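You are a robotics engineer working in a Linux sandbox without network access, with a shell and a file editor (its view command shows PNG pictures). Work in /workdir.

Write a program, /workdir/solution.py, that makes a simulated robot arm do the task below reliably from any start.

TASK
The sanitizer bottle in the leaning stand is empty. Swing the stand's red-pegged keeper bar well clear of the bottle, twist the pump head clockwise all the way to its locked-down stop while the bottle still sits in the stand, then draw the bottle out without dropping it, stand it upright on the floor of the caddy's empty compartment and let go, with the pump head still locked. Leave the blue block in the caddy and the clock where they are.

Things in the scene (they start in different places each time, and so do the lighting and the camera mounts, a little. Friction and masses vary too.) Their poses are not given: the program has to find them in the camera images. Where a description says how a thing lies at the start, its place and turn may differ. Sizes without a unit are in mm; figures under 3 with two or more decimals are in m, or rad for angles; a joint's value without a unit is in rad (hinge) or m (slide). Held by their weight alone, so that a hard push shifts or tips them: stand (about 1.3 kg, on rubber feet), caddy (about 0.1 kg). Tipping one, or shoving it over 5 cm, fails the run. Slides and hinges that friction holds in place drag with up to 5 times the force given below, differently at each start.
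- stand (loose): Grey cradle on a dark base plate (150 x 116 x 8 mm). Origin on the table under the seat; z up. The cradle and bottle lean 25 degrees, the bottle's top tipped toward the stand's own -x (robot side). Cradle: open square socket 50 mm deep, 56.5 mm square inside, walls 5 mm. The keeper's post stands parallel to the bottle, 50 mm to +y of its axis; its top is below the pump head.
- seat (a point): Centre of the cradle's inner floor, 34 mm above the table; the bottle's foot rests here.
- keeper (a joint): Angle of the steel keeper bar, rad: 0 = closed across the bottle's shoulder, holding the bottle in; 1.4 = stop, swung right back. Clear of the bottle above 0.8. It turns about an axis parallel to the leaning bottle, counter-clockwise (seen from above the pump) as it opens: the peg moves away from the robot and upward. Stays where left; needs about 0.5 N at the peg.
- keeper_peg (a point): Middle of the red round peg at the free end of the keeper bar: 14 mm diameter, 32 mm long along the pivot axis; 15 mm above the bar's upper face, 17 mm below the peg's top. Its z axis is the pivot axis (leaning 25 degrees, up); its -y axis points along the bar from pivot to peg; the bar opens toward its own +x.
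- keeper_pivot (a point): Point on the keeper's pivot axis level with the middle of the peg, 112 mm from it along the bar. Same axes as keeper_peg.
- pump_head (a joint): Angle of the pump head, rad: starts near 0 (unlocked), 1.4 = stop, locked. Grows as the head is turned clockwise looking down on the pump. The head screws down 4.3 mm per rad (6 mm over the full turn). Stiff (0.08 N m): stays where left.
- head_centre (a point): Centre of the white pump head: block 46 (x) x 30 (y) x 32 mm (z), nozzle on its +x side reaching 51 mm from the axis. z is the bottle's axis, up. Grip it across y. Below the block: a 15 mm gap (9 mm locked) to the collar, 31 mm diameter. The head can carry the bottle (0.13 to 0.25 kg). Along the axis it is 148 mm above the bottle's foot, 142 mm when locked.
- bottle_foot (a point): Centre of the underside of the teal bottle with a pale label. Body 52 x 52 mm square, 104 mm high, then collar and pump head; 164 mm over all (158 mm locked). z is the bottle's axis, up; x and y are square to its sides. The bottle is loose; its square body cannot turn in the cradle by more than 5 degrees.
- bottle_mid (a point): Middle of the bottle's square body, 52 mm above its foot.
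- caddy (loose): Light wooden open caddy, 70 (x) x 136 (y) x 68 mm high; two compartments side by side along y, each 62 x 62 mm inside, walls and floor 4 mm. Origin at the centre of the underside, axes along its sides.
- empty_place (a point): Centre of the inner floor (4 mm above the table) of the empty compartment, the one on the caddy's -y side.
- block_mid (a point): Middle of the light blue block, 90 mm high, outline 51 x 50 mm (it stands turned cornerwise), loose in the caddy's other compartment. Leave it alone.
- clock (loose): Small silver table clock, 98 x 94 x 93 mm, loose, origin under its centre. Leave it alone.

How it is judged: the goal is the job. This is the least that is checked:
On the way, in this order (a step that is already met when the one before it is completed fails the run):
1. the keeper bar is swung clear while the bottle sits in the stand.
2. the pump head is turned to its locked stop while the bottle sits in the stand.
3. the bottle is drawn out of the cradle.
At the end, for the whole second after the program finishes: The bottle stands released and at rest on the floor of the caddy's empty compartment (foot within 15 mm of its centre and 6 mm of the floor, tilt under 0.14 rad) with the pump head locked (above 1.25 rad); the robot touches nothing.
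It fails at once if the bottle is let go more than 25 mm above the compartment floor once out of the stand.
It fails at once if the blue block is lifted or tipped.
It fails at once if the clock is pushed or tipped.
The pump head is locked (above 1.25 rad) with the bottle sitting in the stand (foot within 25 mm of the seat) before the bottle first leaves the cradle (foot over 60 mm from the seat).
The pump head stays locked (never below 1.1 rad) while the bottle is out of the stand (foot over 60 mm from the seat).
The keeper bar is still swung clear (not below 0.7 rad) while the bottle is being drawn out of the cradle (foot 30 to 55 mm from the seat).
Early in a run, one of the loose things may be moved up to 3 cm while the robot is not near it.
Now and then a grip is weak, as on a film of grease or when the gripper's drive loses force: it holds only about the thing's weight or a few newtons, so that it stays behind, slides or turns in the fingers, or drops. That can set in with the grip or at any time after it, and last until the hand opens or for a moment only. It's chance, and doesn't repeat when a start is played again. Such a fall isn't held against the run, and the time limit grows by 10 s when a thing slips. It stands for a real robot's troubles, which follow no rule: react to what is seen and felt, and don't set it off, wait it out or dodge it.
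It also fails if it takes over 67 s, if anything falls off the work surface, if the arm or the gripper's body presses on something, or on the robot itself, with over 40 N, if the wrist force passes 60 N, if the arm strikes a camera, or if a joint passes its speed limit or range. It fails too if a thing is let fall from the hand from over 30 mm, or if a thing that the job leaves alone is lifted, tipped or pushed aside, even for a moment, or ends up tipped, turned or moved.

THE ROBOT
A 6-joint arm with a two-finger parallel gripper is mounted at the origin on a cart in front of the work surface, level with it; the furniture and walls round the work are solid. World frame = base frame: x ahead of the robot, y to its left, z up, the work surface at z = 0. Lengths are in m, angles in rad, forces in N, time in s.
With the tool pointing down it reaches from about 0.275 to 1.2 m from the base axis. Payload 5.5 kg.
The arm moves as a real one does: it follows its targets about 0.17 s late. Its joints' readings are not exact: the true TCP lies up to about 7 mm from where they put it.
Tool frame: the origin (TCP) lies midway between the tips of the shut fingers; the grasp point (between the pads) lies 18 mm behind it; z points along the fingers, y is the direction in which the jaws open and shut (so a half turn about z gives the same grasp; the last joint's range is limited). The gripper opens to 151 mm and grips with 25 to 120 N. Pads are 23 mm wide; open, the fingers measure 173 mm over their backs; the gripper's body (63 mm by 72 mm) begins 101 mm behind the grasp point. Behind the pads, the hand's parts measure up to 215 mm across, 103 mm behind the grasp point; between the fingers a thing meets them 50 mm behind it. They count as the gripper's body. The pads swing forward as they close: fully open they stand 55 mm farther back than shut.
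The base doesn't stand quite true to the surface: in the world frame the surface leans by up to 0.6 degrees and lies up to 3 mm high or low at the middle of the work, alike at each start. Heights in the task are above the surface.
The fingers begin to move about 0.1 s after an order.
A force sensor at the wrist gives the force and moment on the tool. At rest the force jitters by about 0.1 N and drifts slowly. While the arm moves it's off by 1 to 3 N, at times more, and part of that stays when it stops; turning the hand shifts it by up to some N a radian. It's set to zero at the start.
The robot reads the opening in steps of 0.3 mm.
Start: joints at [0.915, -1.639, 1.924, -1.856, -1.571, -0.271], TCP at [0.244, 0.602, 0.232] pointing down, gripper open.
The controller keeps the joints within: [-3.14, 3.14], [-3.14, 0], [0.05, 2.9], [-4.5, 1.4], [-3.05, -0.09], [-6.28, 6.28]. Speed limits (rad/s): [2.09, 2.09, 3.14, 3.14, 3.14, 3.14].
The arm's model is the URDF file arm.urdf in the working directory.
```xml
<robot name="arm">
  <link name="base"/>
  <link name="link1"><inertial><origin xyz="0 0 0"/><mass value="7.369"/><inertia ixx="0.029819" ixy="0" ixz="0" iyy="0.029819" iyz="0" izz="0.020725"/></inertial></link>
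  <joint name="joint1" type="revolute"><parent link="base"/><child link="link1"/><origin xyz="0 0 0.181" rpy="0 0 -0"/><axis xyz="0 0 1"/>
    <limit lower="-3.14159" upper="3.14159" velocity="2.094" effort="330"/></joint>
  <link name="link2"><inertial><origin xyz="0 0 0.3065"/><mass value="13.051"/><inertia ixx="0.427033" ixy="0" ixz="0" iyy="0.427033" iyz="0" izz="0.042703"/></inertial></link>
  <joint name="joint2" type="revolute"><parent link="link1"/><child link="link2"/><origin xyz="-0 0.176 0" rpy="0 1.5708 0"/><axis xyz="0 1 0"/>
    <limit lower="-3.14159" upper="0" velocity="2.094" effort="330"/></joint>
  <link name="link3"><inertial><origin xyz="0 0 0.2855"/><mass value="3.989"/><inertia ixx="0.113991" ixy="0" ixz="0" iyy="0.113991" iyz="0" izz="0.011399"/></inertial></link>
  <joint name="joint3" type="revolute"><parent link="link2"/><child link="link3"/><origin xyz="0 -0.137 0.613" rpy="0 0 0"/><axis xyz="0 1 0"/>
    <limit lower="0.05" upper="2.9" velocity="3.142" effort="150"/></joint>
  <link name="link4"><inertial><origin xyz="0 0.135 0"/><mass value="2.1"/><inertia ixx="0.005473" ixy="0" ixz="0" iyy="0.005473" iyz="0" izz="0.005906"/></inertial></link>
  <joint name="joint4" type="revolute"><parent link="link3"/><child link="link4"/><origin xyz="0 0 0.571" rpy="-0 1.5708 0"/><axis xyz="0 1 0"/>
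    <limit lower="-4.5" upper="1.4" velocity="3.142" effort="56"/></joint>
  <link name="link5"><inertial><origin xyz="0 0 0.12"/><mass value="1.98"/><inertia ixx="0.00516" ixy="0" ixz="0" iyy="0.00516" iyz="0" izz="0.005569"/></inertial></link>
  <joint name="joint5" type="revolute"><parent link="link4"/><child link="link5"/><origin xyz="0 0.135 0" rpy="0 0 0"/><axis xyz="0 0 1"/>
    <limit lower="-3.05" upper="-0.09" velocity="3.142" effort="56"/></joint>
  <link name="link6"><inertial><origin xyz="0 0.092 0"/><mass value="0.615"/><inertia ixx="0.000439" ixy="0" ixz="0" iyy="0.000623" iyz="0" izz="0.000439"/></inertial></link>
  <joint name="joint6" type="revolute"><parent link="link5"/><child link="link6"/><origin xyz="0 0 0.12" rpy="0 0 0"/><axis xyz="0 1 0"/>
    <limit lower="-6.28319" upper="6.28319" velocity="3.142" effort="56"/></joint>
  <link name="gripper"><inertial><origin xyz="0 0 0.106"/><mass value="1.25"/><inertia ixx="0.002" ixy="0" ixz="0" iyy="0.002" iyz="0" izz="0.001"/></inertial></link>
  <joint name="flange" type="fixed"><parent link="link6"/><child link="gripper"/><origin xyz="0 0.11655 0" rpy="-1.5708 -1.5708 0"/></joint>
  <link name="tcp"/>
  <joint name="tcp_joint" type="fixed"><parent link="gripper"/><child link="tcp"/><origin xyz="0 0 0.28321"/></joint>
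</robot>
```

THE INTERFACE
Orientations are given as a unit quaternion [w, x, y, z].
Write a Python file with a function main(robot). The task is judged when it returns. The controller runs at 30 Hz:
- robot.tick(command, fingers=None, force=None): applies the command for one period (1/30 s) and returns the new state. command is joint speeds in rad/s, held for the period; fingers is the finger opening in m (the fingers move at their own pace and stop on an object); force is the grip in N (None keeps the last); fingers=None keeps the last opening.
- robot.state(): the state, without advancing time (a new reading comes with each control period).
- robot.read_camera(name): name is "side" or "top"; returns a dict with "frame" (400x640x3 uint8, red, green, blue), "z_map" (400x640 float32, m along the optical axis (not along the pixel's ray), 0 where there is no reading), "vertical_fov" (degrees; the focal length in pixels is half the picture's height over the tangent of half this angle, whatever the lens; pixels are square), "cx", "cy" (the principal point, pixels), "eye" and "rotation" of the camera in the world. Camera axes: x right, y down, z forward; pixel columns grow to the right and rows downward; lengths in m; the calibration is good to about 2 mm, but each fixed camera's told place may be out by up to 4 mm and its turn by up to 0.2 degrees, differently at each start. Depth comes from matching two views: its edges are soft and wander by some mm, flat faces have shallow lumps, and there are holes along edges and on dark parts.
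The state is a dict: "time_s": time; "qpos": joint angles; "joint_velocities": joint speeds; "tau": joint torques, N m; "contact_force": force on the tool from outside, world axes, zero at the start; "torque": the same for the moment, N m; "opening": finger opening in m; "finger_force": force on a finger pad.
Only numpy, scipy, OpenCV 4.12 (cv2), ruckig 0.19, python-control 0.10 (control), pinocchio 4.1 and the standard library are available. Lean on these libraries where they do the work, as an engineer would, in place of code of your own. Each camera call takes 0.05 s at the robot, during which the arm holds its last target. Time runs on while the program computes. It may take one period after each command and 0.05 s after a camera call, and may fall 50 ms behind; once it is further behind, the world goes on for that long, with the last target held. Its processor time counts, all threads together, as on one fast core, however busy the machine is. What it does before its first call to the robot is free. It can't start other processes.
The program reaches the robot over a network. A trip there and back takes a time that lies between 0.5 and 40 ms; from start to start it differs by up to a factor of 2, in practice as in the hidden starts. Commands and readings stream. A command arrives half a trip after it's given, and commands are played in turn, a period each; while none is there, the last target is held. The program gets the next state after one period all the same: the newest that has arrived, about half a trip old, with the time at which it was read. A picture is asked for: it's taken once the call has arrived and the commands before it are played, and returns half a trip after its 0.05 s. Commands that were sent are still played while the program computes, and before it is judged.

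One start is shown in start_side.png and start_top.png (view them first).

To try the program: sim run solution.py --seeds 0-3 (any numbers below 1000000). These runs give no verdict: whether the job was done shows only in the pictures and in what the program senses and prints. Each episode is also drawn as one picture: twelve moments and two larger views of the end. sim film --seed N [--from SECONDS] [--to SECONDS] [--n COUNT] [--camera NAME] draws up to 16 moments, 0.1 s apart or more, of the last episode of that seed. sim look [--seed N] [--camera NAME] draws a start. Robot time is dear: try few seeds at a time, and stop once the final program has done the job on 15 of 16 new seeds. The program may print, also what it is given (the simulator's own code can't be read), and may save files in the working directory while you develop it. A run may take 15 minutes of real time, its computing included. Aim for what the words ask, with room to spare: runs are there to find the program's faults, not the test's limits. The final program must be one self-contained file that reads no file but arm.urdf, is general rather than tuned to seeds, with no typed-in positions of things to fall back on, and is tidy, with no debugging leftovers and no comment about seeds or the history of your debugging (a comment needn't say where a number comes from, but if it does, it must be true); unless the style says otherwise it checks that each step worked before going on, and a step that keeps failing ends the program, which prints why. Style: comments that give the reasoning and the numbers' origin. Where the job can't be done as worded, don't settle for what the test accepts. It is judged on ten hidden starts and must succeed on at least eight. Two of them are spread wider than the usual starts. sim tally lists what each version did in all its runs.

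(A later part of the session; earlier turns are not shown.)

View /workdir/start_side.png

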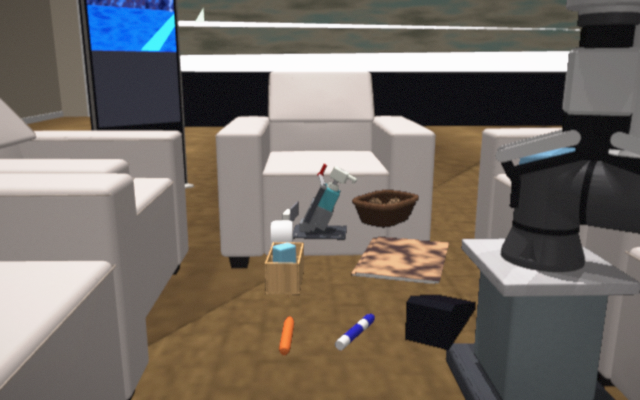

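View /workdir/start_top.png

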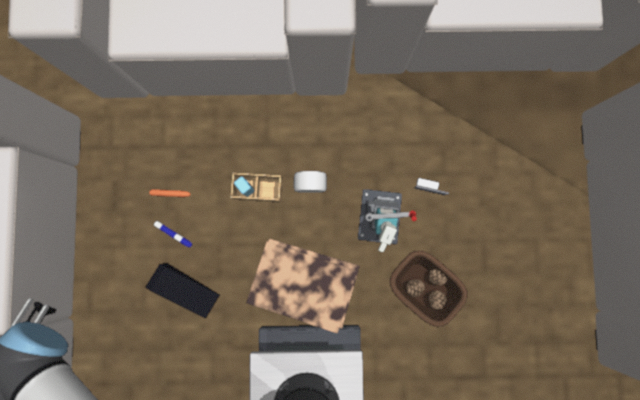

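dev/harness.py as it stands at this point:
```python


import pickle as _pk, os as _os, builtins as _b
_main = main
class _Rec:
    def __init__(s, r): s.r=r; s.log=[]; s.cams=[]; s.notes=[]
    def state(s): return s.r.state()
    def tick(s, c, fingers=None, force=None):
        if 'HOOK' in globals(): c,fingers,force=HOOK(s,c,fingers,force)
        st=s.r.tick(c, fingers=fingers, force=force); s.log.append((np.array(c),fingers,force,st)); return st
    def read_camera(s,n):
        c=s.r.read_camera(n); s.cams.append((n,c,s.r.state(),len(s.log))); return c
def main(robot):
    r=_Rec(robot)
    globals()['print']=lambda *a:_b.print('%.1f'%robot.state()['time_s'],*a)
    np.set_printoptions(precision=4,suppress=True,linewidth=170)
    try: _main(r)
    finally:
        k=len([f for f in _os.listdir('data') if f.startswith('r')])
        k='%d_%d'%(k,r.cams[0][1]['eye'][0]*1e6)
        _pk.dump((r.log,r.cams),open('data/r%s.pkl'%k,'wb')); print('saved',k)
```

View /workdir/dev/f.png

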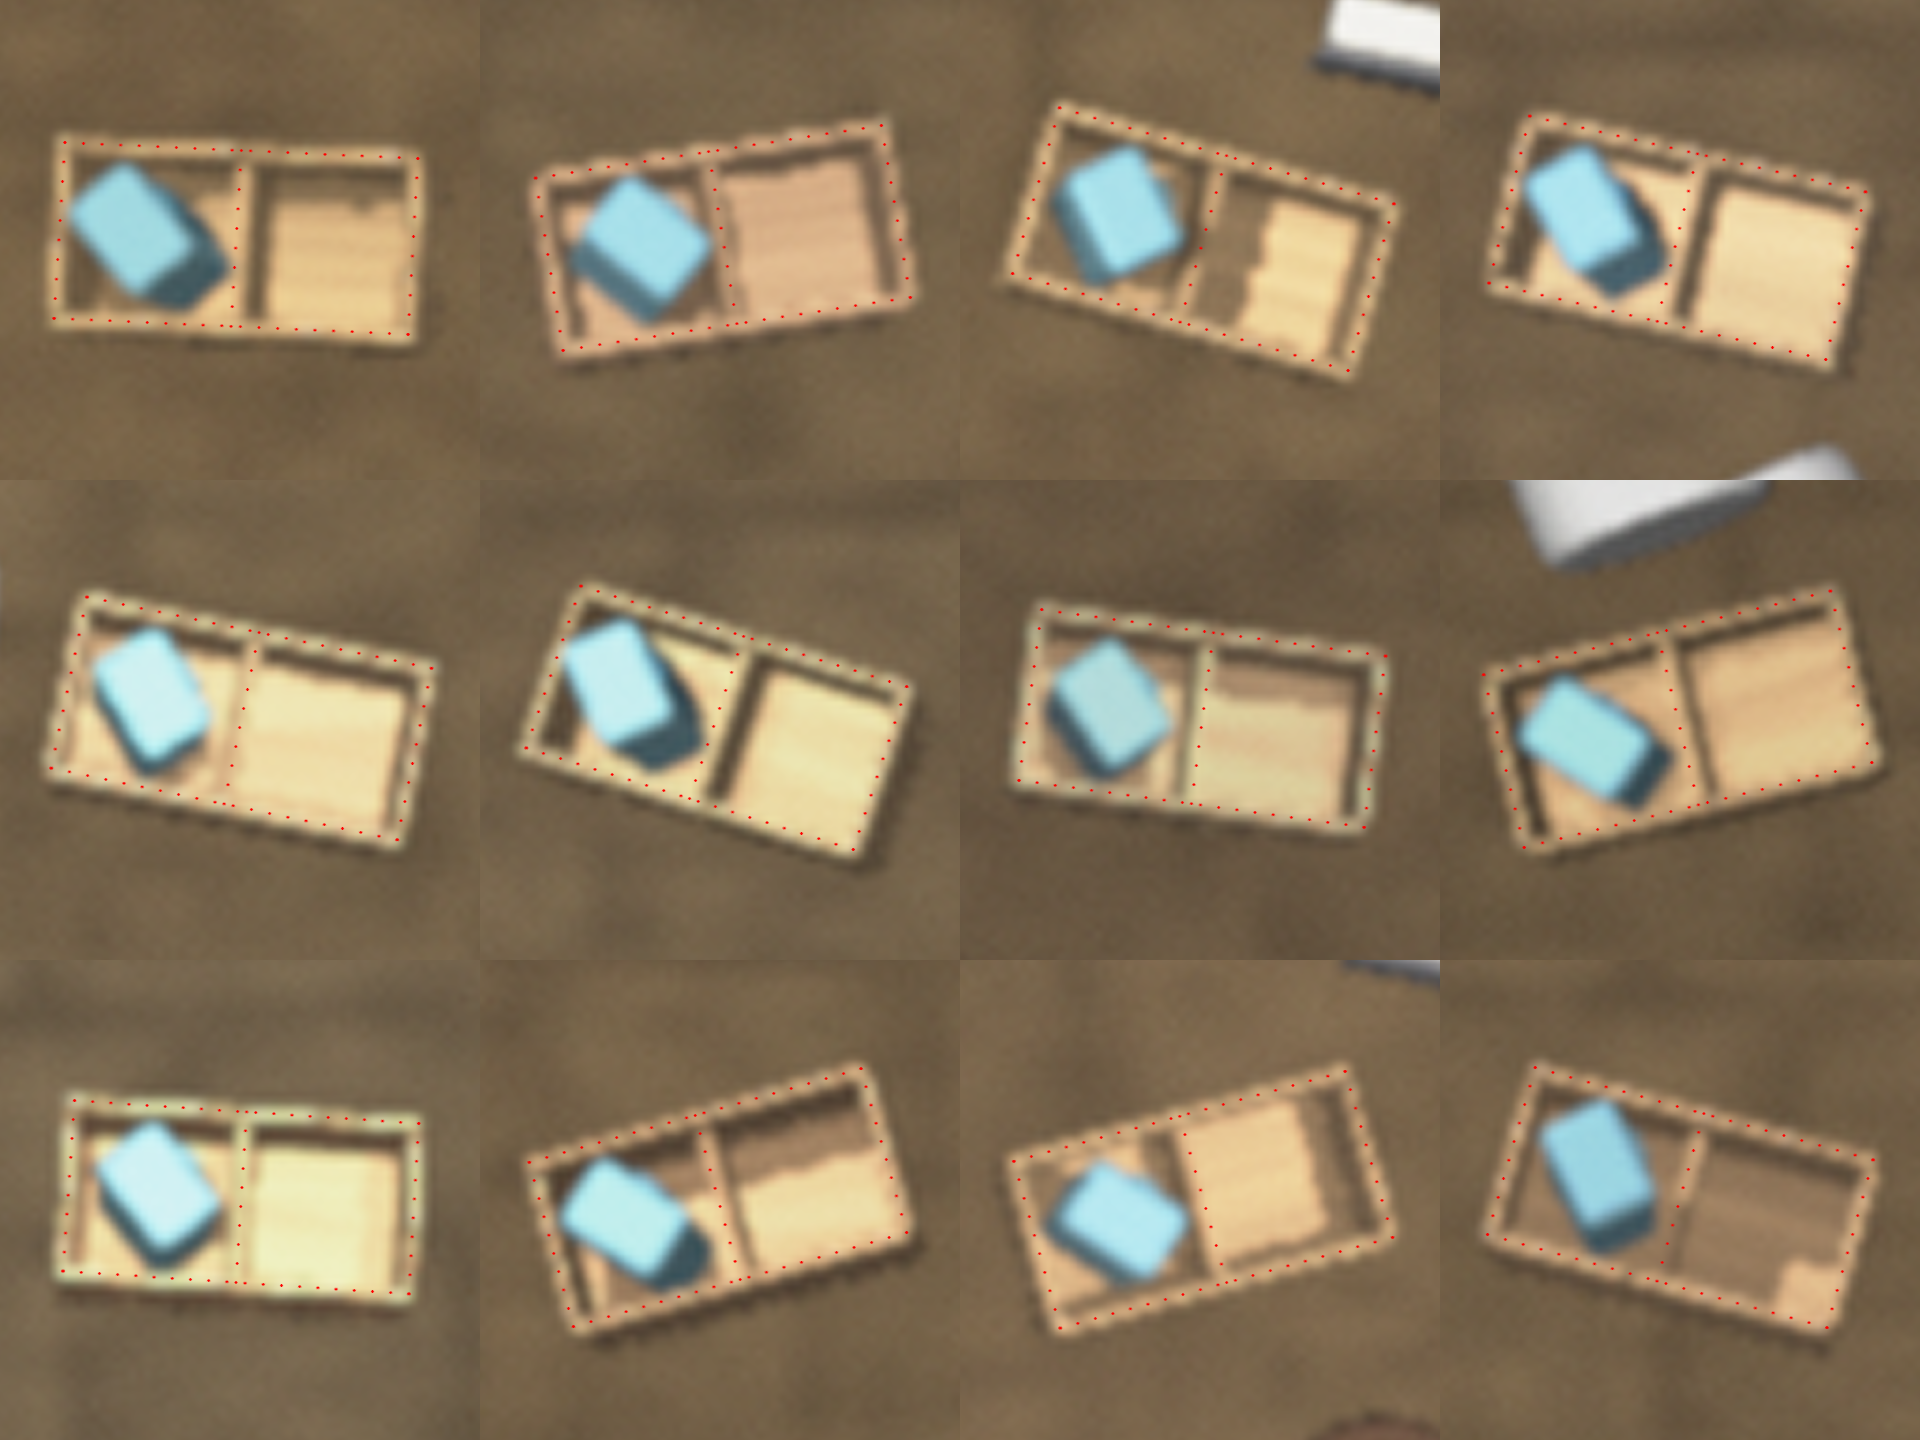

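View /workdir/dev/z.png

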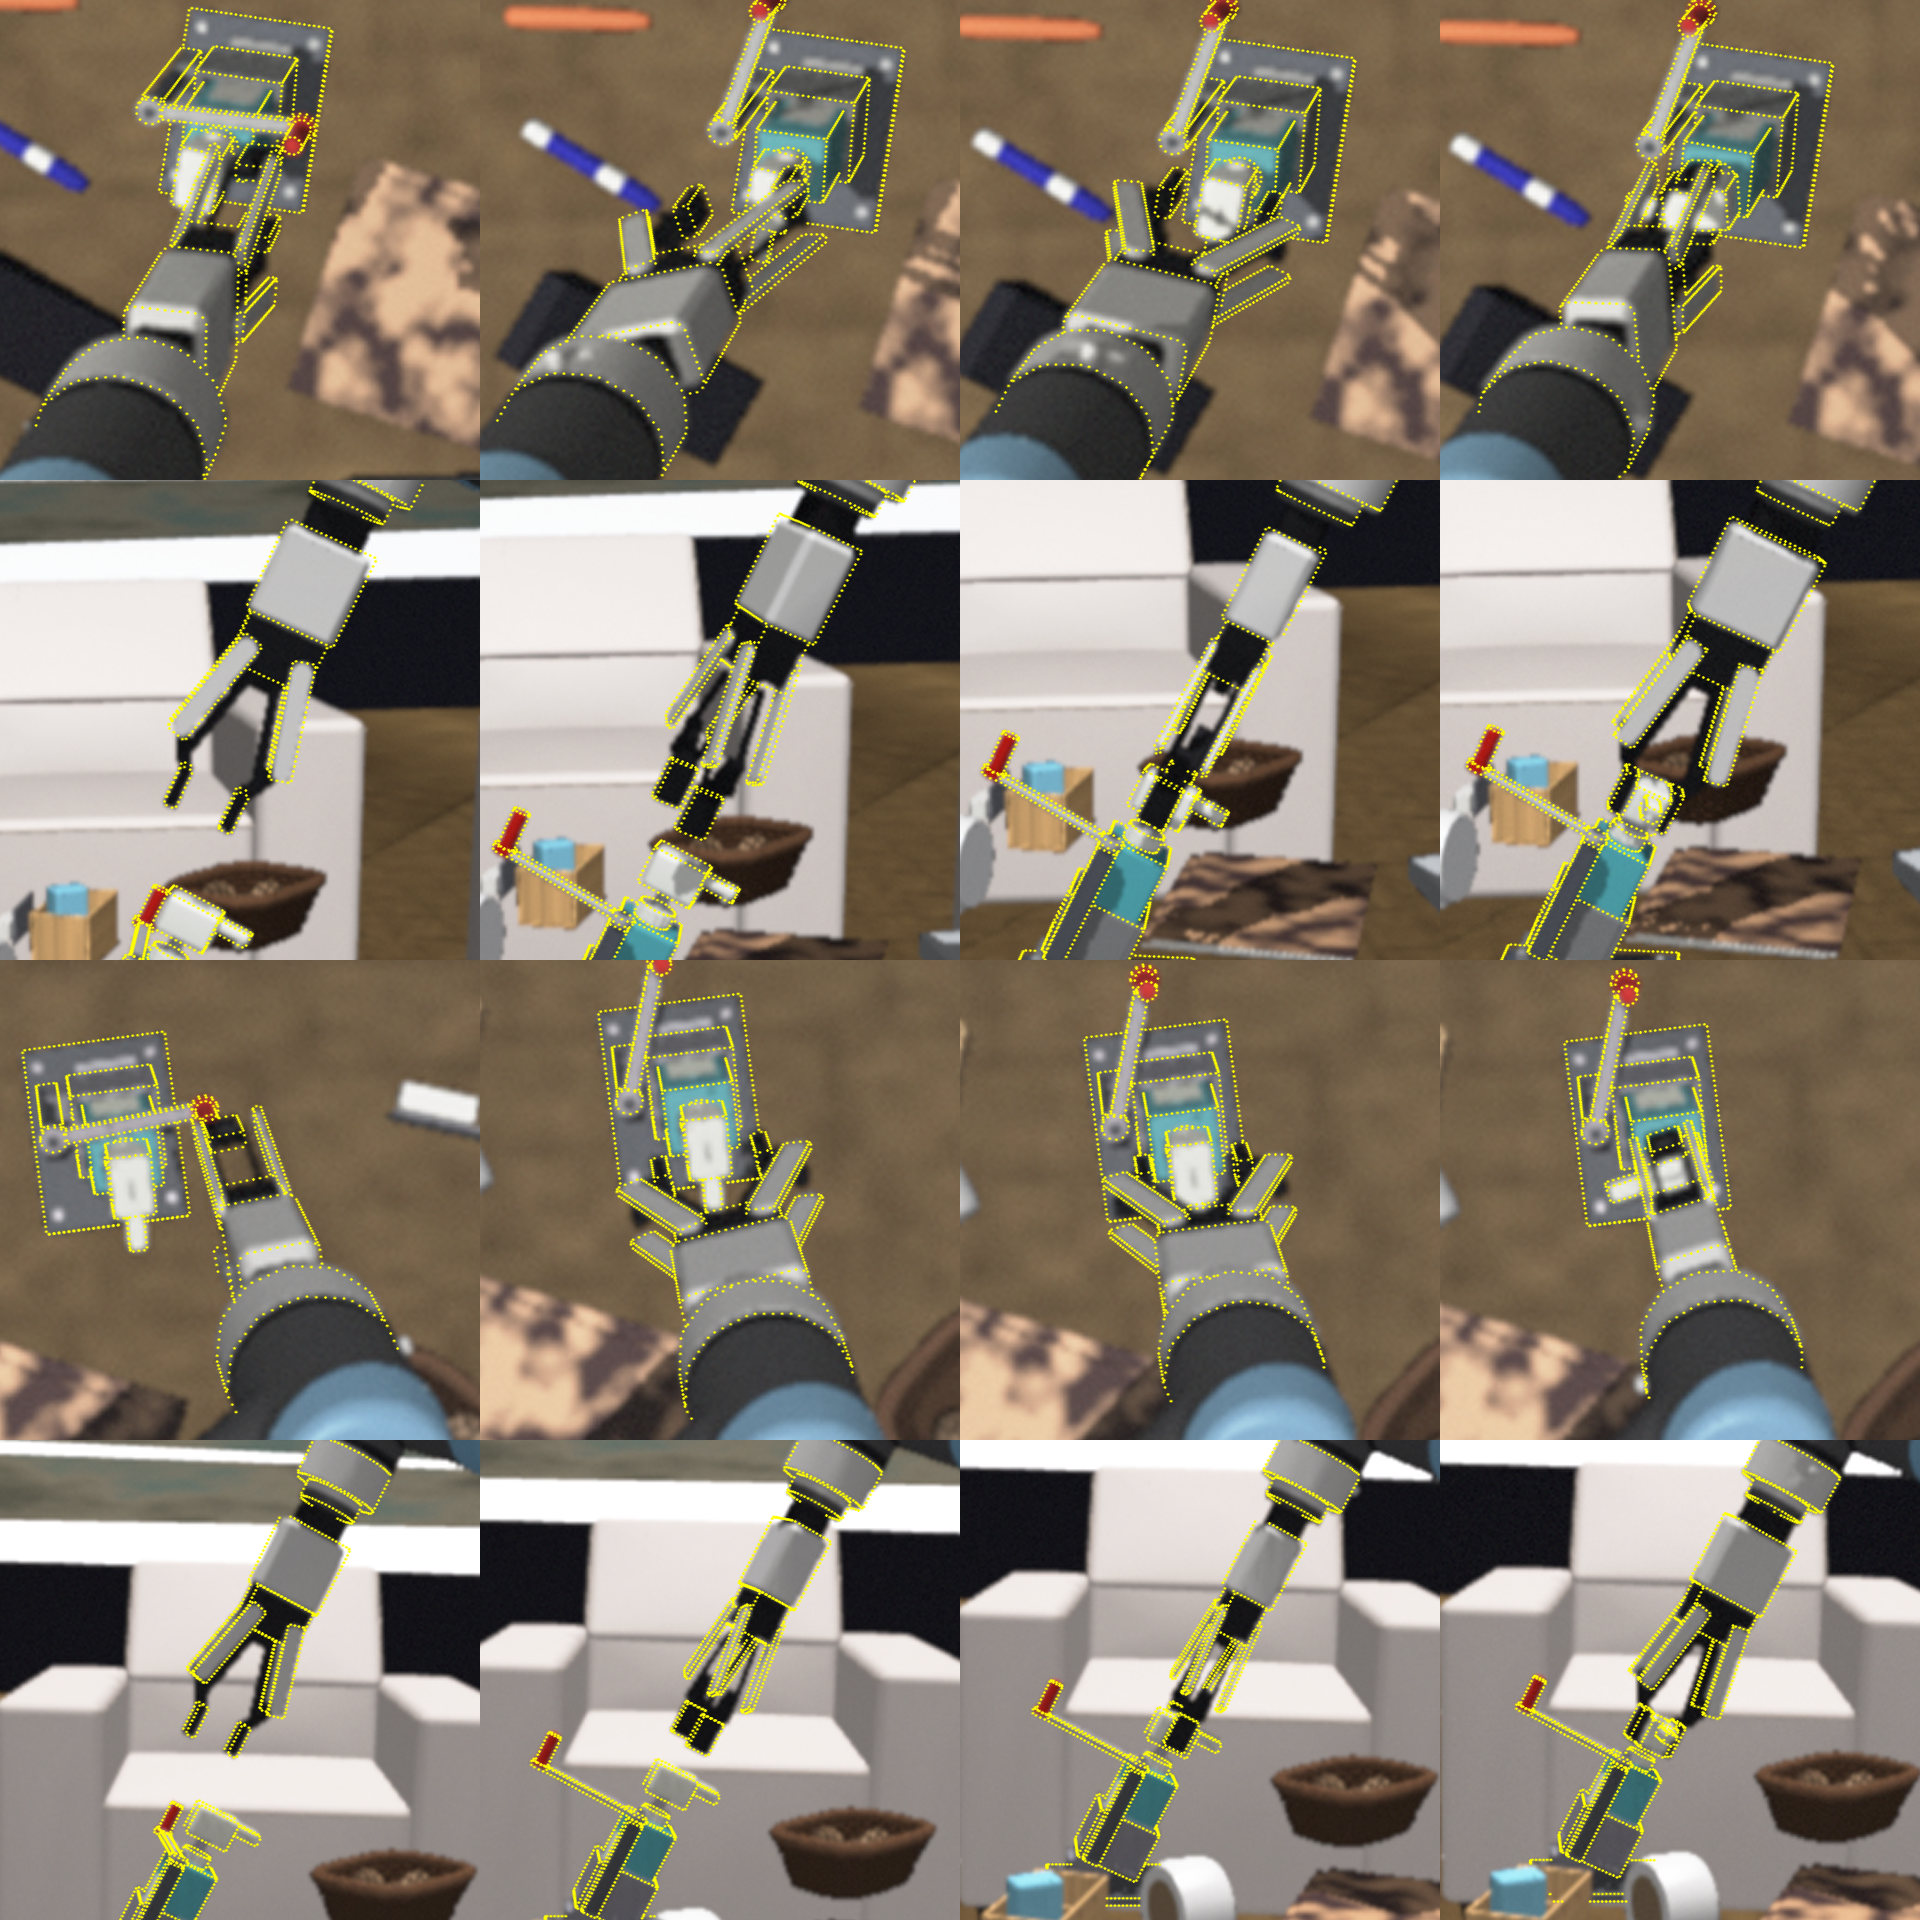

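```bash
cd /workdir; cat >> solution.py <<'E'

DT = 1 / 30
LAG = 0.2  # The arm's 0.17 s and a trip over the network.
JOINT_LOW = np.array([-3.14, -3.14, 0.05, -4.5, -3.05, -6.28]) + 0.05
JOINT_HIGH = np.array([3.14, 0, 2.9, 1.4, -0.09, 6.28]) - 0.05
JOINT_SPEED = 0.6 * np.array([2.09, 2.09, 3.14, 3.14, 3.14, 3.14])


class Arm:
    """Streams hand poses to the robot. Poses are in the scene's frame, so the hand's error is taken out."""

    def __init__(self, robot, scene):
        self.model = pin.buildModelFromUrdf("arm.urdf")
        self.data = self.model.createData()
        self.tcp = self.model.getFrameId("tcp")
        self.robot, self.scene = robot, scene
        self.states = [robot.state()]
        self.q = np.array(self.state["qpos"], float)  # The target, which the arm trails.
        self.zero = np.zeros(6)

    @property
    def state(self):
        return self.states[-1]

    def fk(self, q):
        pin.framesForwardKinematics(self.model, self.data, np.asarray(q, float))
        return self.data.oMf[self.tcp].homogeneous.copy()

    def hand(self):
        return nudge(self.fk(self.q), self.scene.x["hand"])

    def ik(self, hand, q):
        """Damped least squares from q, which keeps the arm in its elbow-up posture."""
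        T = nudge(hand, -self.scene.x["hand"])
        for _ in range(60):
            error = gap(self.fk(q), T)
            if np.abs(error).max() < 1e-5:
                return q
            J = pin.computeFrameJacobian(self.model, self.data, q, self.tcp, pin.LOCAL_WORLD_ALIGNED)
            step = J.T @ np.linalg.solve(J @ J.T + 1e-5 * np.eye(6), error)
            q = np.clip(q + step / max(1, np.abs(step).max() / 0.4), JOINT_LOW, JOINT_HIGH)
        raise Failure(f"the hand cannot reach {hand[:3, 3].round(3)}")

    def step(self, q, **grip):
        speed = (q - self.q) / DT
        speed /= max(1, np.abs(speed / JOINT_SPEED).max())
        self.q = self.q + speed * DT
        self.states = self.states[-7:] + [self.robot.tick(speed, **grip)]

    def wait(self, seconds=DT, **grip):
        for _ in range(round(seconds / DT)):
            self.step(self.q, **grip)

    def load(self, readings=2):
        """Force and moment on the tool since the last tare()."""
        return np.mean([np.r_[s["contact_force"], s["torque"]] for s in self.states[-readings:]], 0) - self.zero

    def tare(self):
        self.zero = self.zero + self.load(5)

    def pushed(self, newtons):
        return lambda: np.linalg.norm(self.load()[:3]) > newtons

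    def give(self):
        """This period's step of yielding to the force on the tool.

        Forces under 1 N may be sensor error. At 0.8 mm/s per N the loop stays calm despite the lag.
        """
        force = self.load()[:3]
        return unit(force) * np.clip(np.linalg.norm(force) - 1, 0, 10) * 0.8 * MM * DT

    def halt(self):
        """Take the target back to where the arm is, so that it does not run on by its lag."""
        q = np.array(self.state["qpos"])
        for share in (0.5, 1):
            self.step(self.q + share * (q - self.q))

    def follow(self, path, speed, stop=None, soft=False):
        """Move the hand along path(0..1); returns False if stop() cut the move short."""
        knots, joints = np.linspace(0, 1, 17), [self.q]
        poses = [path(s) for s in knots]
        for T in poses[1:]:
            joints.append(self.ik(T, joints[-1]))
        spline = CubicSpline(knots, joints)
        rates = np.array([gap(A, B) for A, B in zip(poses, poses[1:])]) / knots[1]
        seconds = max(np.linalg.norm(rates[:, :3], axis=1).max() / speed,
                      np.linalg.norm(rates[:, 3:], axis=1).max() / 1.3,
                      np.abs(spline(knots, 1) / JOINT_SPEED).max() / 0.9, 0.1)
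        ramp = 0.15 + 0.7 * speed  # Faster moves get longer to speed up, to spare the grip.
        timing, plan = ruckig.InputParameter(1), ruckig.Trajectory(1)
        timing.target_position, timing.max_velocity = [1.0], [1 / seconds]
        timing.max_acceleration, timing.max_jerk = [1 / seconds / ramp], [3 / seconds / ramp ** 2]
        ruckig.Ruckig(1).calculate(timing, plan)
        yielded = np.zeros(3)
        for t in np.arange(DT, plan.duration + DT, DT):
            s = plan.at_time(min(t, plan.duration))[0][0]
            if soft:
                yielded += self.give()
            self.step(self.ik(pose(yielded) @ path(s), self.q) if soft else spline(s))
            if stop and stop():
                self.halt()
                return False
        return True

    def move(self, goal, speed, stop=None, soft=False, arch=0.0):
        """A straight move, or one that arches upward in the middle."""
        start = self.hand()
        change = gap(start, goal)
        return self.follow(lambda s: lift(arch * np.sin(np.pi * s)) @ nudge(start, s * change), speed, stop, soft)

    def look(self):
        """Let the arm come to rest, then take both cameras' pictures."""
        self.wait(LAG + 0.15)
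        views = [View(name, [self.robot.read_camera(name) for _ in range(2)]) for name in ("top", "side")]
        self.scene.tool, self.scene.opening = self.fk(self.state["qpos"]), self.state["opening"]
        return views


# ---------------------------------------------------------------- the job

DOWN = pose(rotvec=(np.pi, 0, 0))
GRIP = 60.0
TRIES = 4


class Job:
    def __init__(self, robot):
        self.scene = Scene()
        self.arm = Arm(robot, self.scene)
        self.drag = 0.4  # The head's friction, N m: the worst case until it has been felt.
        self.width = None  # The opening at which the fingers closed on the bottle.

    def run(self):
        views = self.arm.look()
        self.scene.find_stand(views)
        if not self.scene.find_caddy(views[0]):
            raise Failure("the caddy is not to be seen")
        self.open_keeper()
        self.grip_head()
        self.lock_head()
        self.draw_out()
        self.carry()
        self.set_down()

    def at_peg(self, angle, above):
        """The hand astride the peg, jaws along its travel, fingertips just below the peg's middle."""
        peg = self.scene.frames()[CRADLE] @ pose(PIVOT, (0, 0, angle)) @ pose((0, -BAR, above - 0.005))
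        return closest_turn([peg @ turn(a) @ DOWN for a in (np.pi / 2, -np.pi / 2)], self.arm.hand())

    def at_head(self, above):
        """The hand on the head's axis, jaws across it, pads over its whole height."""
        head = self.scene.frames()[HEAD] @ lift(above - GRASP + 0.002)
        return closest_turn([head @ turn(a) @ DOWN for a in (0, np.pi)], self.arm.hand())

    def open_keeper(self):
        arm, scene = self.arm, self.scene
        arm.wait(fingers=0.04, force=25)
        arm.move(self.at_peg(scene.x["keeper"][0], 0.09), 0.5, arch=0.06)
        views = arm.look()
        scene.find_hand(views)
        scene.track_stand(views)
        print(scene.x)
        start, end = scene.x["keeper"][0], STOP - 0.03
        arm.tare()
        arm.move(self.at_peg(start, 0.055), 0.15)
        if not arm.move(self.at_peg(start, 0), 0.06, arm.pushed(5)):
            raise Setback("bump")
        arm.wait(0.2, fingers=0.026)
        first = self.at_peg(start, 0)
        pivot = scene.frames()[KEEPER]
        arm.follow(lambda s: pivot @ turn(s * (end - start)) @ inverse(pivot) @ first, 0.08, arm.pushed(7))
        arm.wait(0.3, fingers=0.04)
        arm.move(arm.hand() @ lift(-0.06), 0.15)

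    def grip_head(self):
        arm, scene = self.arm, self.scene
        arm.wait(fingers=0.06)
        arm.move(self.at_head(0.06), 0.25)
        views = arm.look()
        scene.track_stand(views)
        print(scene.x, scene.find_caddy(views[0]), scene.caddy)
        arm.tare()
        if not arm.move(self.at_head(0), 0.07, arm.pushed(5)):
            raise Setback("bump")
        arm.wait(LAG + 0.15)
        arm.tare()
        arm.wait(0.6, fingers=0.0, force=GRIP)
        self.width = arm.state["opening"]
        scene.tool = arm.fk(arm.q)
        scene.hold(HAND)
        scene.anchor = closest_turn([lift(-GRASP + 0.002) @ turn(a) @ DOWN for a in (0, np.pi)], scene.anchor)

    def lock_head(self):
        arm, scene = self.arm, self.scene
        start, first = arm.hand(), scene.x["head"][0]
        angle, speed, yielded, felt = first, 0.0, np.zeros(3), []

        def resistance():
            return -arm.load()[3:] @ start[:3, 2]

        def screw(change):
            nonlocal angle, yielded
            angle, yielded = angle + change, yielded + arm.give()
            down = 0.0043 * (min(angle, STOP) - first)
            arm.step(arm.ik(pose(yielded) @ start @ pose((0, 0, down), (0, 0, angle - first)), arm.q))

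        while resistance() < self.drag + 0.15:
            if angle > STOP + 0.3:
                raise Setback("the head's stop was not felt")
            speed = min(speed + 3 * DT, np.clip(3 * (STOP - angle), 0.15, 0.9))
            screw(speed * DT)
            if first + 0.3 < angle < STOP - 0.1:
                felt.append(resistance())
            elif len(felt) > 5:
                self.drag = np.percentile(felt, 80)
        print("stop", angle, self.drag)
        for _ in range(8):
            screw(-0.3 * DT)
        scene.x["head"][0] = STOP
        views = arm.look()
        scene.track_grip(views, True)
        F = scene.frames()
        print(scene.x, gap(np.eye(4), inverse(F[CRADLE]) @ F[BODY]), [scene.match(v, BOTTLE_PARTS, HAND_PARTS + STAND_PARTS) for v in views])

    def lost(self):
        return self.arm.state["opening"] < self.width - 0.006

    def draw_out(self):
        arm, scene = self.arm, self.scene
        axis = scene.frames()[CRADLE][:3, 2]
        arm.move(pose(0.06 * axis) @ arm.hand(), 0.05, soft=True)
        arm.move(pose(0.04 * axis) @ arm.hand(), 0.15)
        print("weight", arm.load(5))

    def body_in_hand(self):
        frames = self.scene.frames()
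        return inverse(frames[HAND]) @ frames[BODY]

    def carry(self):
        arm, scene = self.arm, self.scene
        grip = self.body_in_hand()
        body = arm.hand() @ grip
        goal = body.copy()
        goal[:3, 3] = scene.empty_place()[:3, 3] + (-0.06, 0, 0.13)
        arm.move(lift(0.06) @ arm.hand(), 0.25)
        arm.move(goal @ inverse(grip), 0.25, arch=0.04)
        views = arm.look()
        scene.track_grip(views)
        print(scene.x, scene.find_caddy(views[0]), scene.caddy, [scene.match(v, BOTTLE_PARTS, HAND_PARTS + STAND_PARTS) for v in views])

    def over_place(self, height):
        grip = inverse(self.body_in_hand())
        place_ = self.scene.empty_place() @ lift(height)
        return closest_turn([place_ @ turn(k * np.pi / 2) @ grip for k in range(4)], self.arm.hand())

    def set_down(self):
        arm, scene = self.arm, self.scene
        arm.move(self.over_place(0.11), 0.15)
        views = arm.look()
        scene.track_grip(views)
        print(scene.x, [scene.match(v, BOTTLE_PARTS, HAND_PARTS + STAND_PARTS) for v in views])
        arm.tare()
        for height, speed, force in ((0.072, 0.08, 3), (0.056, 0.02, 2), (0.008, 0.06, 3), (-0.01, 0.012, 1.5)):
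            if not arm.move(self.over_place(height), speed, lambda: arm.load()[2] > force):
                break
        print("touch", (inverse(scene.empty_place()) @ arm.hand() @ self.body_in_hand())[:3, 3])
        arm.wait(0.2)
        scene.tool = arm.fk(arm.q)
        scene.hold(None)
        arm.wait(0.5, fingers=0.055)
        arm.move(lift(0.06) @ arm.hand(), 0.15)
        arm.move(nudge(arm.hand(), np.array([-0.08, 0, 0.02, 0, -0.4, 0])), 0.25)
        views = arm.look()
        scene.fit(views, BOTTLE_PARTS, bottle=(0.003, 0.003, 0.002, 0.02, 0.02, 0.05), head=0.1)
        print(scene.find_caddy(views[0]), scene.caddy, gap(scene.empty_place(), scene.frames()[BODY]), scene.x["head"])


def main(robot):
    try:
        Job(robot).run()
    except Failure as why:
        print(f"Gave up: {why}")
E
python - <<'E'
s=open('dev/harness.py').read()
s=s.replace("s.cams.append((n,c,s.r.state(),len(s.log)))","s.cams.append((n,c,s.r.state(),len(s.log)))")
s=s.replace("        _pk.dump((r.log,r.cams)","""        r.cams=[(n,dict(c,frame=cv2.imencode('.png',c['frame'])[1].tobytes(),z_map=cv2.imencode('.png',(c['z_map']*5000*(c['z_map']<3)).astype('uint16'))[1].tobytes()),s,i) for n,c,s,i in r.cams]
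        _pk.dump((r.log,r.cams)""")
s=s.replace("*a)\n    np.set","*[{k:v*1000 for k,v in x.items()} if isinstance(x,dict) else x for x in a])\n    np.set").replace("precision=4","precision=3")
open('dev/harness.py','w').write(s)
E
cat > dev/go.sh <<'E'
cd /workdir; cat solution.py dev/harness.py $2 > dev/run.py; sim run dev/run.py --seeds $1 | sed -E "s/array\(//g; s/\]\)/]/g; s/np.float[0-9]+//g; s/([0-9]\.[0-9]{3})[0-9]+/\1/g; s/'//g; s/([0-9]) +,/\1,/g; s/ +/ /g" | grep -v -e 'drawn, picture' -e 'printed:'
E
bash dev/go.sh 0-3
```

```text
seed 0: ran (33.07 s, 1.84 s of it while the program computed)
 peaks (forces smoothed over 0.04 s; joint_speed as a share of its limit): {wrist_N: 7.84, joint_speed: 0.46}
 3.7 {stand: [ 617.587, 116.994, -1.431, -323.881], keeper: [94.89], head: [18.776], bottle: [ -0.3, 0.157, -0.038, 0.637, -7.95, -14.611], hand: [ 2.52, 2.19, -6.882, 3.888, 5.469, 3.028], side: [-3.63, 1.071, -2.971]}
 10.8 {stand: [ 617.54, 117.085, -1.457, -323.458], keeper: [1309.364], head: [10.421], bottle: [ -0.505, 0.1, -0.01, 1.362, -8.144, -15.894], hand: [ 0.927, 3.143, -5.997, 3.764, 6.7, 3.294], side: [-3.092, 1.456, -3.035]} True [ 0.639 -0.197 -0.002 0.158]
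 16.0 stop 1.528 0.093
 16.9 {stand: [ 618.015, 117.265, -1.562, -324.823], keeper: [1302.73], head: [1388.548], bottle: [ 0.162, 0.098, -1.577, 0.72, -8.16, -0.386], hand: [ 1.052, 3.163, -6.181, 4.05, 8.04, 3.637], side: [-3.48, 0.646, -3.305]} [ 0. 0.001 -0.001 0.01 -0.005 -0.076] [(0.606), (0.569)]
 19.1 weight [ 0.499 0.473 -1.023 0.104 0.24 0.008]
 22.6 {stand: [ 618.015, 117.265, -1.562, -324.823], keeper: [1302.73], head: [1436.986], bottle: [ 0.799, 0.087, -2.169, 1.855, -10.041, 4.136], hand: [ 1.152, 2.696, -5.623, 4.418, 7.398, 4.707], side: [-2.27, 0.982, -3.158]} True [ 0.639 -0.197 -0. 0.157] [(0.706), (0.648)]
 24.3 {stand: [ 618.015, 117.265, -1.562, -324.823], keeper: [1302.73], head: [1406.559], bottle: [ 1.339, -0.037, -0.602, -0.446, -35.131, -0.473], hand: [ 2.556, 2.384, -5.954, 4.795, 7.014, 4.459], side: [-2.093, 0.622, -3.237]} [0.0, (0.682)]
 28.4 touch [ 0. -0. -0.002]
 31.4 True [ 0.639 -0.197 -0. 0.154] [ 0.001 0.001 -0.002 0.007 0.005 -0.005] [1.401]
 31.8 saved 2_449895
seed 1: ran (34.38 s, 1.75 s of it while the program computed)
 peaks (forces smoothed over 0.04 s; joint_speed as a share of its limit): {wrist_N: 14.11, joint_speed: 0.53}
 5.2 {stand: [ 609.482, -227.075, -2.351, 427.781], keeper: [42.112], head: [169.675], bottle: [ -0.473, -0.175, -0.076, 2.108, -13.192, -9.037], hand: [-2.208, 4.902, -6.388, 3.251, -0.699, 2.109], side: [ 2.338, -1.166, 4.729]}
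 12.3 {stand: [ 609.195, -227.025, -2.331, 428.798], keeper: [1316.459], head: [174.96], bottle: [ -0.59, -0.159, -0.119, 0.354, -13.992, -12.81 ], hand: [-3.358, 5.914, -6.591, 3.45, -0.724, 1.628], side: [ 2.486, -0.668, 5.085]} True [ 0.601 0.204 -0.001 -0.063]
 17.2 stop 1.520 0.102
 18.2 {stand: [ 608.963, -226.764, -2.185, 426.785], keeper: [1314.924], head: [1401.442], bottle: [ 1.42, -0.05, 0.139, -0.517, -10.236, -0.99 ], hand: [-3.222, 5.766, -6.458, 4.28, -1.017, 2.016], side: [ 2.753, -0.907, 5.125]} [-0.001 -0.002 0.001 0.012 -0.014 -0.053] [(0.662), (0.536)]
 20.3 weight [ 0.056 -0.01 -0.846 -0.15 0.285 0.007]
 24.0 {stand: [ 608.963, -226.764, -2.185, 426.785], keeper: [1314.924], head: [1361.237], bottle: [ 2.441, 0.178, 0.705, 5.576, -35.018, -3.991], hand: [-2.943, 5.798, -6.783, 3.065, 1.714, 2.486], side: [ 3.382, -1.767, 4.863]} True [ 0.601 0.204 -0. -0.064] [(0.687), (0.657)]
 25.8 {stand: [ 608.963, -226.764, -2.185, 426.785], keeper: [1314.924], head: [1368.497], bottle: [ 2.973, 0.353, 1.619, 10.364, -24.257, -2.764], hand: [-3.755, 6.084, -7.367, 2.393, 4.595, 2.142], side: [ 3.068, -2.751, 4.401]} [(0.762), (0.606)]
 29.8 touch [ 0. -0. -0.001]
 32.7 True [ 0.601 0.204 -0. -0.067] [-0.002 -0.001 -0.002 -0. 0.006 0.015] [1.379]
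 33.1 saved 3_452126
seed 2: ran (33.77 s, 1.8 s of it while the program computed)
 peaks (forces smoothed over 0.04 s; joint_speed as a share of its limit): {wrist_N: 11.72, joint_speed: 0.5}
 3.9 {stand: [ 529.352, 190.951, 1.779, -174.965], keeper: [40.539], head: [117.332], bottle: [ -0.26, 0.671, -0.013, 3.723, -11.595, 8.557], hand: [ 2.057, 3.544, -4.145, 6.03, 3.519, 2.79 ], side: [ 0.573, 2.513, -5.282]}
 11.0 {stand: [ 529.046, 190.889, 1.616, -174.234], keeper: [1302.877], head: [115.994], bottle: [ -0.378, 0.898, -0.005, 3.822, -10.339, 5.566], hand: [ 1.123, 3.54, -4.375, 5.984, 4.915, 2.905], side: [ 0.954, 3.028, -5.019]} True [ 0.546 -0.267 -0.001 -0.312]
 16.2 stop 1.555 0.102
 17.2 {stand: [ 529.725, 190.958, 1.803, -176.4 ], keeper: [1297.849], head: [1410.56], bottle: [ 0.41, -0.009, -0.641, 1.015, -9.15, -0.861], hand: [ 1.493, 3.345, -4.172, 6.422, 5.084, 2.973], side: [-0.058, 2.696, -4.875]} [ 0. 0.001 0. 0.015 -0.008 -0.061] [(0.602), (0.655)]
 19.3 weight [-0.31 -0.329 -1.211 0.063 0.361 0.002]
 23.4 {stand: [ 529.725, 190.958, 1.803, -176.4 ], keeper: [1297.849], head: [1439.545], bottle: [ 1.392, -0.19, -0.151, -1.954, -6.136, 0.923], hand: [ 2.461, 2.491, -4.325, 6.357, 2.517, 2.851], side: [ 2.378, 3.941, -5.52 ]} True [ 0.546 -0.267 0. -0.313] [(0.648), (0.739)]
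 25.1 {stand: [ 529.725, 190.958, 1.803, -176.4 ], keeper: [1297.849], head: [1436.808], bottle: [ 1.729, -0.172, 0.204, -4.033, -25.563, 2.943], hand: [ 2.448, 2.093, -5.259, 6.365, 2.24, 3.191], side: [ 2.553, 4.204, -5.801]} [(0.659), (0.710)]
 29.0 touch [-0. 0. -0.]
 32.1 True [ 0.546 -0.266 0. -0.313] [-0.001 -0. -0. 0. 0.006 0.002] [1.423]
 32.5 saved 5_436822
seed 3: ran (33.32 s, 1.8 s of it while the program computed)
 peaks (forces smoothed over 0.04 s; joint_speed as a share of its limit): {wrist_N: 9.19, joint_speed: 0.54}
 4.6 {stand: [ 620.709, -103.616, -0.731, 119.175], keeper: [69.44], head: [14.529], bottle: [ -0.332, -0.769, -0.152, -0.846, -15.212, 1.689], hand: [-0.196, -1.48, -2.13, 2.698, 2.434, 0.979], side: [-1.435, 2.399, 4.219]}
 11.7 {stand: [ 620.432, -103.523, -1.116, 115.846], keeper: [1318.049], head: [15.313], bottle: [ -0.354, -1.194, -0.258, -1.987, -14.594, 5.359], hand: [-0.988, -0.562, -1.082, 4.218, 2.46, 1.501], side: [-0.788, 2.981, 4.059]} True [ 0.66 0.133 -0.001 -0.237]
 16.9 stop 1.529 0.086
 17.9 {stand: [ 620.562, -103.213, -1.092, 112.482], keeper: [1316.028], head: [1396.578], bottle: [-0.301, -0.006, 0.391, 0.48, -7.047, -0.371], hand: [-0.958, -1.209, -1.922, 4.1, 1.841, 1.101], side: [-1.074, 2.561, 4.084]} [ 0. -0.001 0. 0.006 -0.014 -0.047] [(0.692), (0.527)]
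 20.0 weight [-0.264 0.16 -1.673 -0.065 0.465 0.001]
 23.1 {stand: [ 620.562, -103.213, -1.092, 112.482], keeper: [1316.028], head: [1386.932], bottle: [ -0.934, 0.166, 1.712, 4.545, -20.864, -1.347], hand: [-1.391, -0.697, -3.335, 3.392, 4.664, 0.762], side: [-0.61, 2.957, 4.433]} True [ 0.66 0.133 -0. -0.237] [(0.707), (0.668)]
 24.8 {stand: [ 620.562, -103.213, -1.092, 112.482], keeper: [1316.028], head: [1419.466], bottle: [ -1.732, 0.292, 3.099, 7.348, -30.267, 2.6 ], hand: [-1.654, -0.259, -4.27, 3.321, 5.697, 1.168], side: [-0.677, 2.365, 4.143]} [(0.564), (0.615)]
 28.7 touch [-0. -0. 0.]
 31.6 True [ 0.66 0.133 -0. -0.239] [ 0. -0.001 -0.001 -0.001 0.003 0.043] [1.426]
 32.0 saved 3_452273
4 run
```

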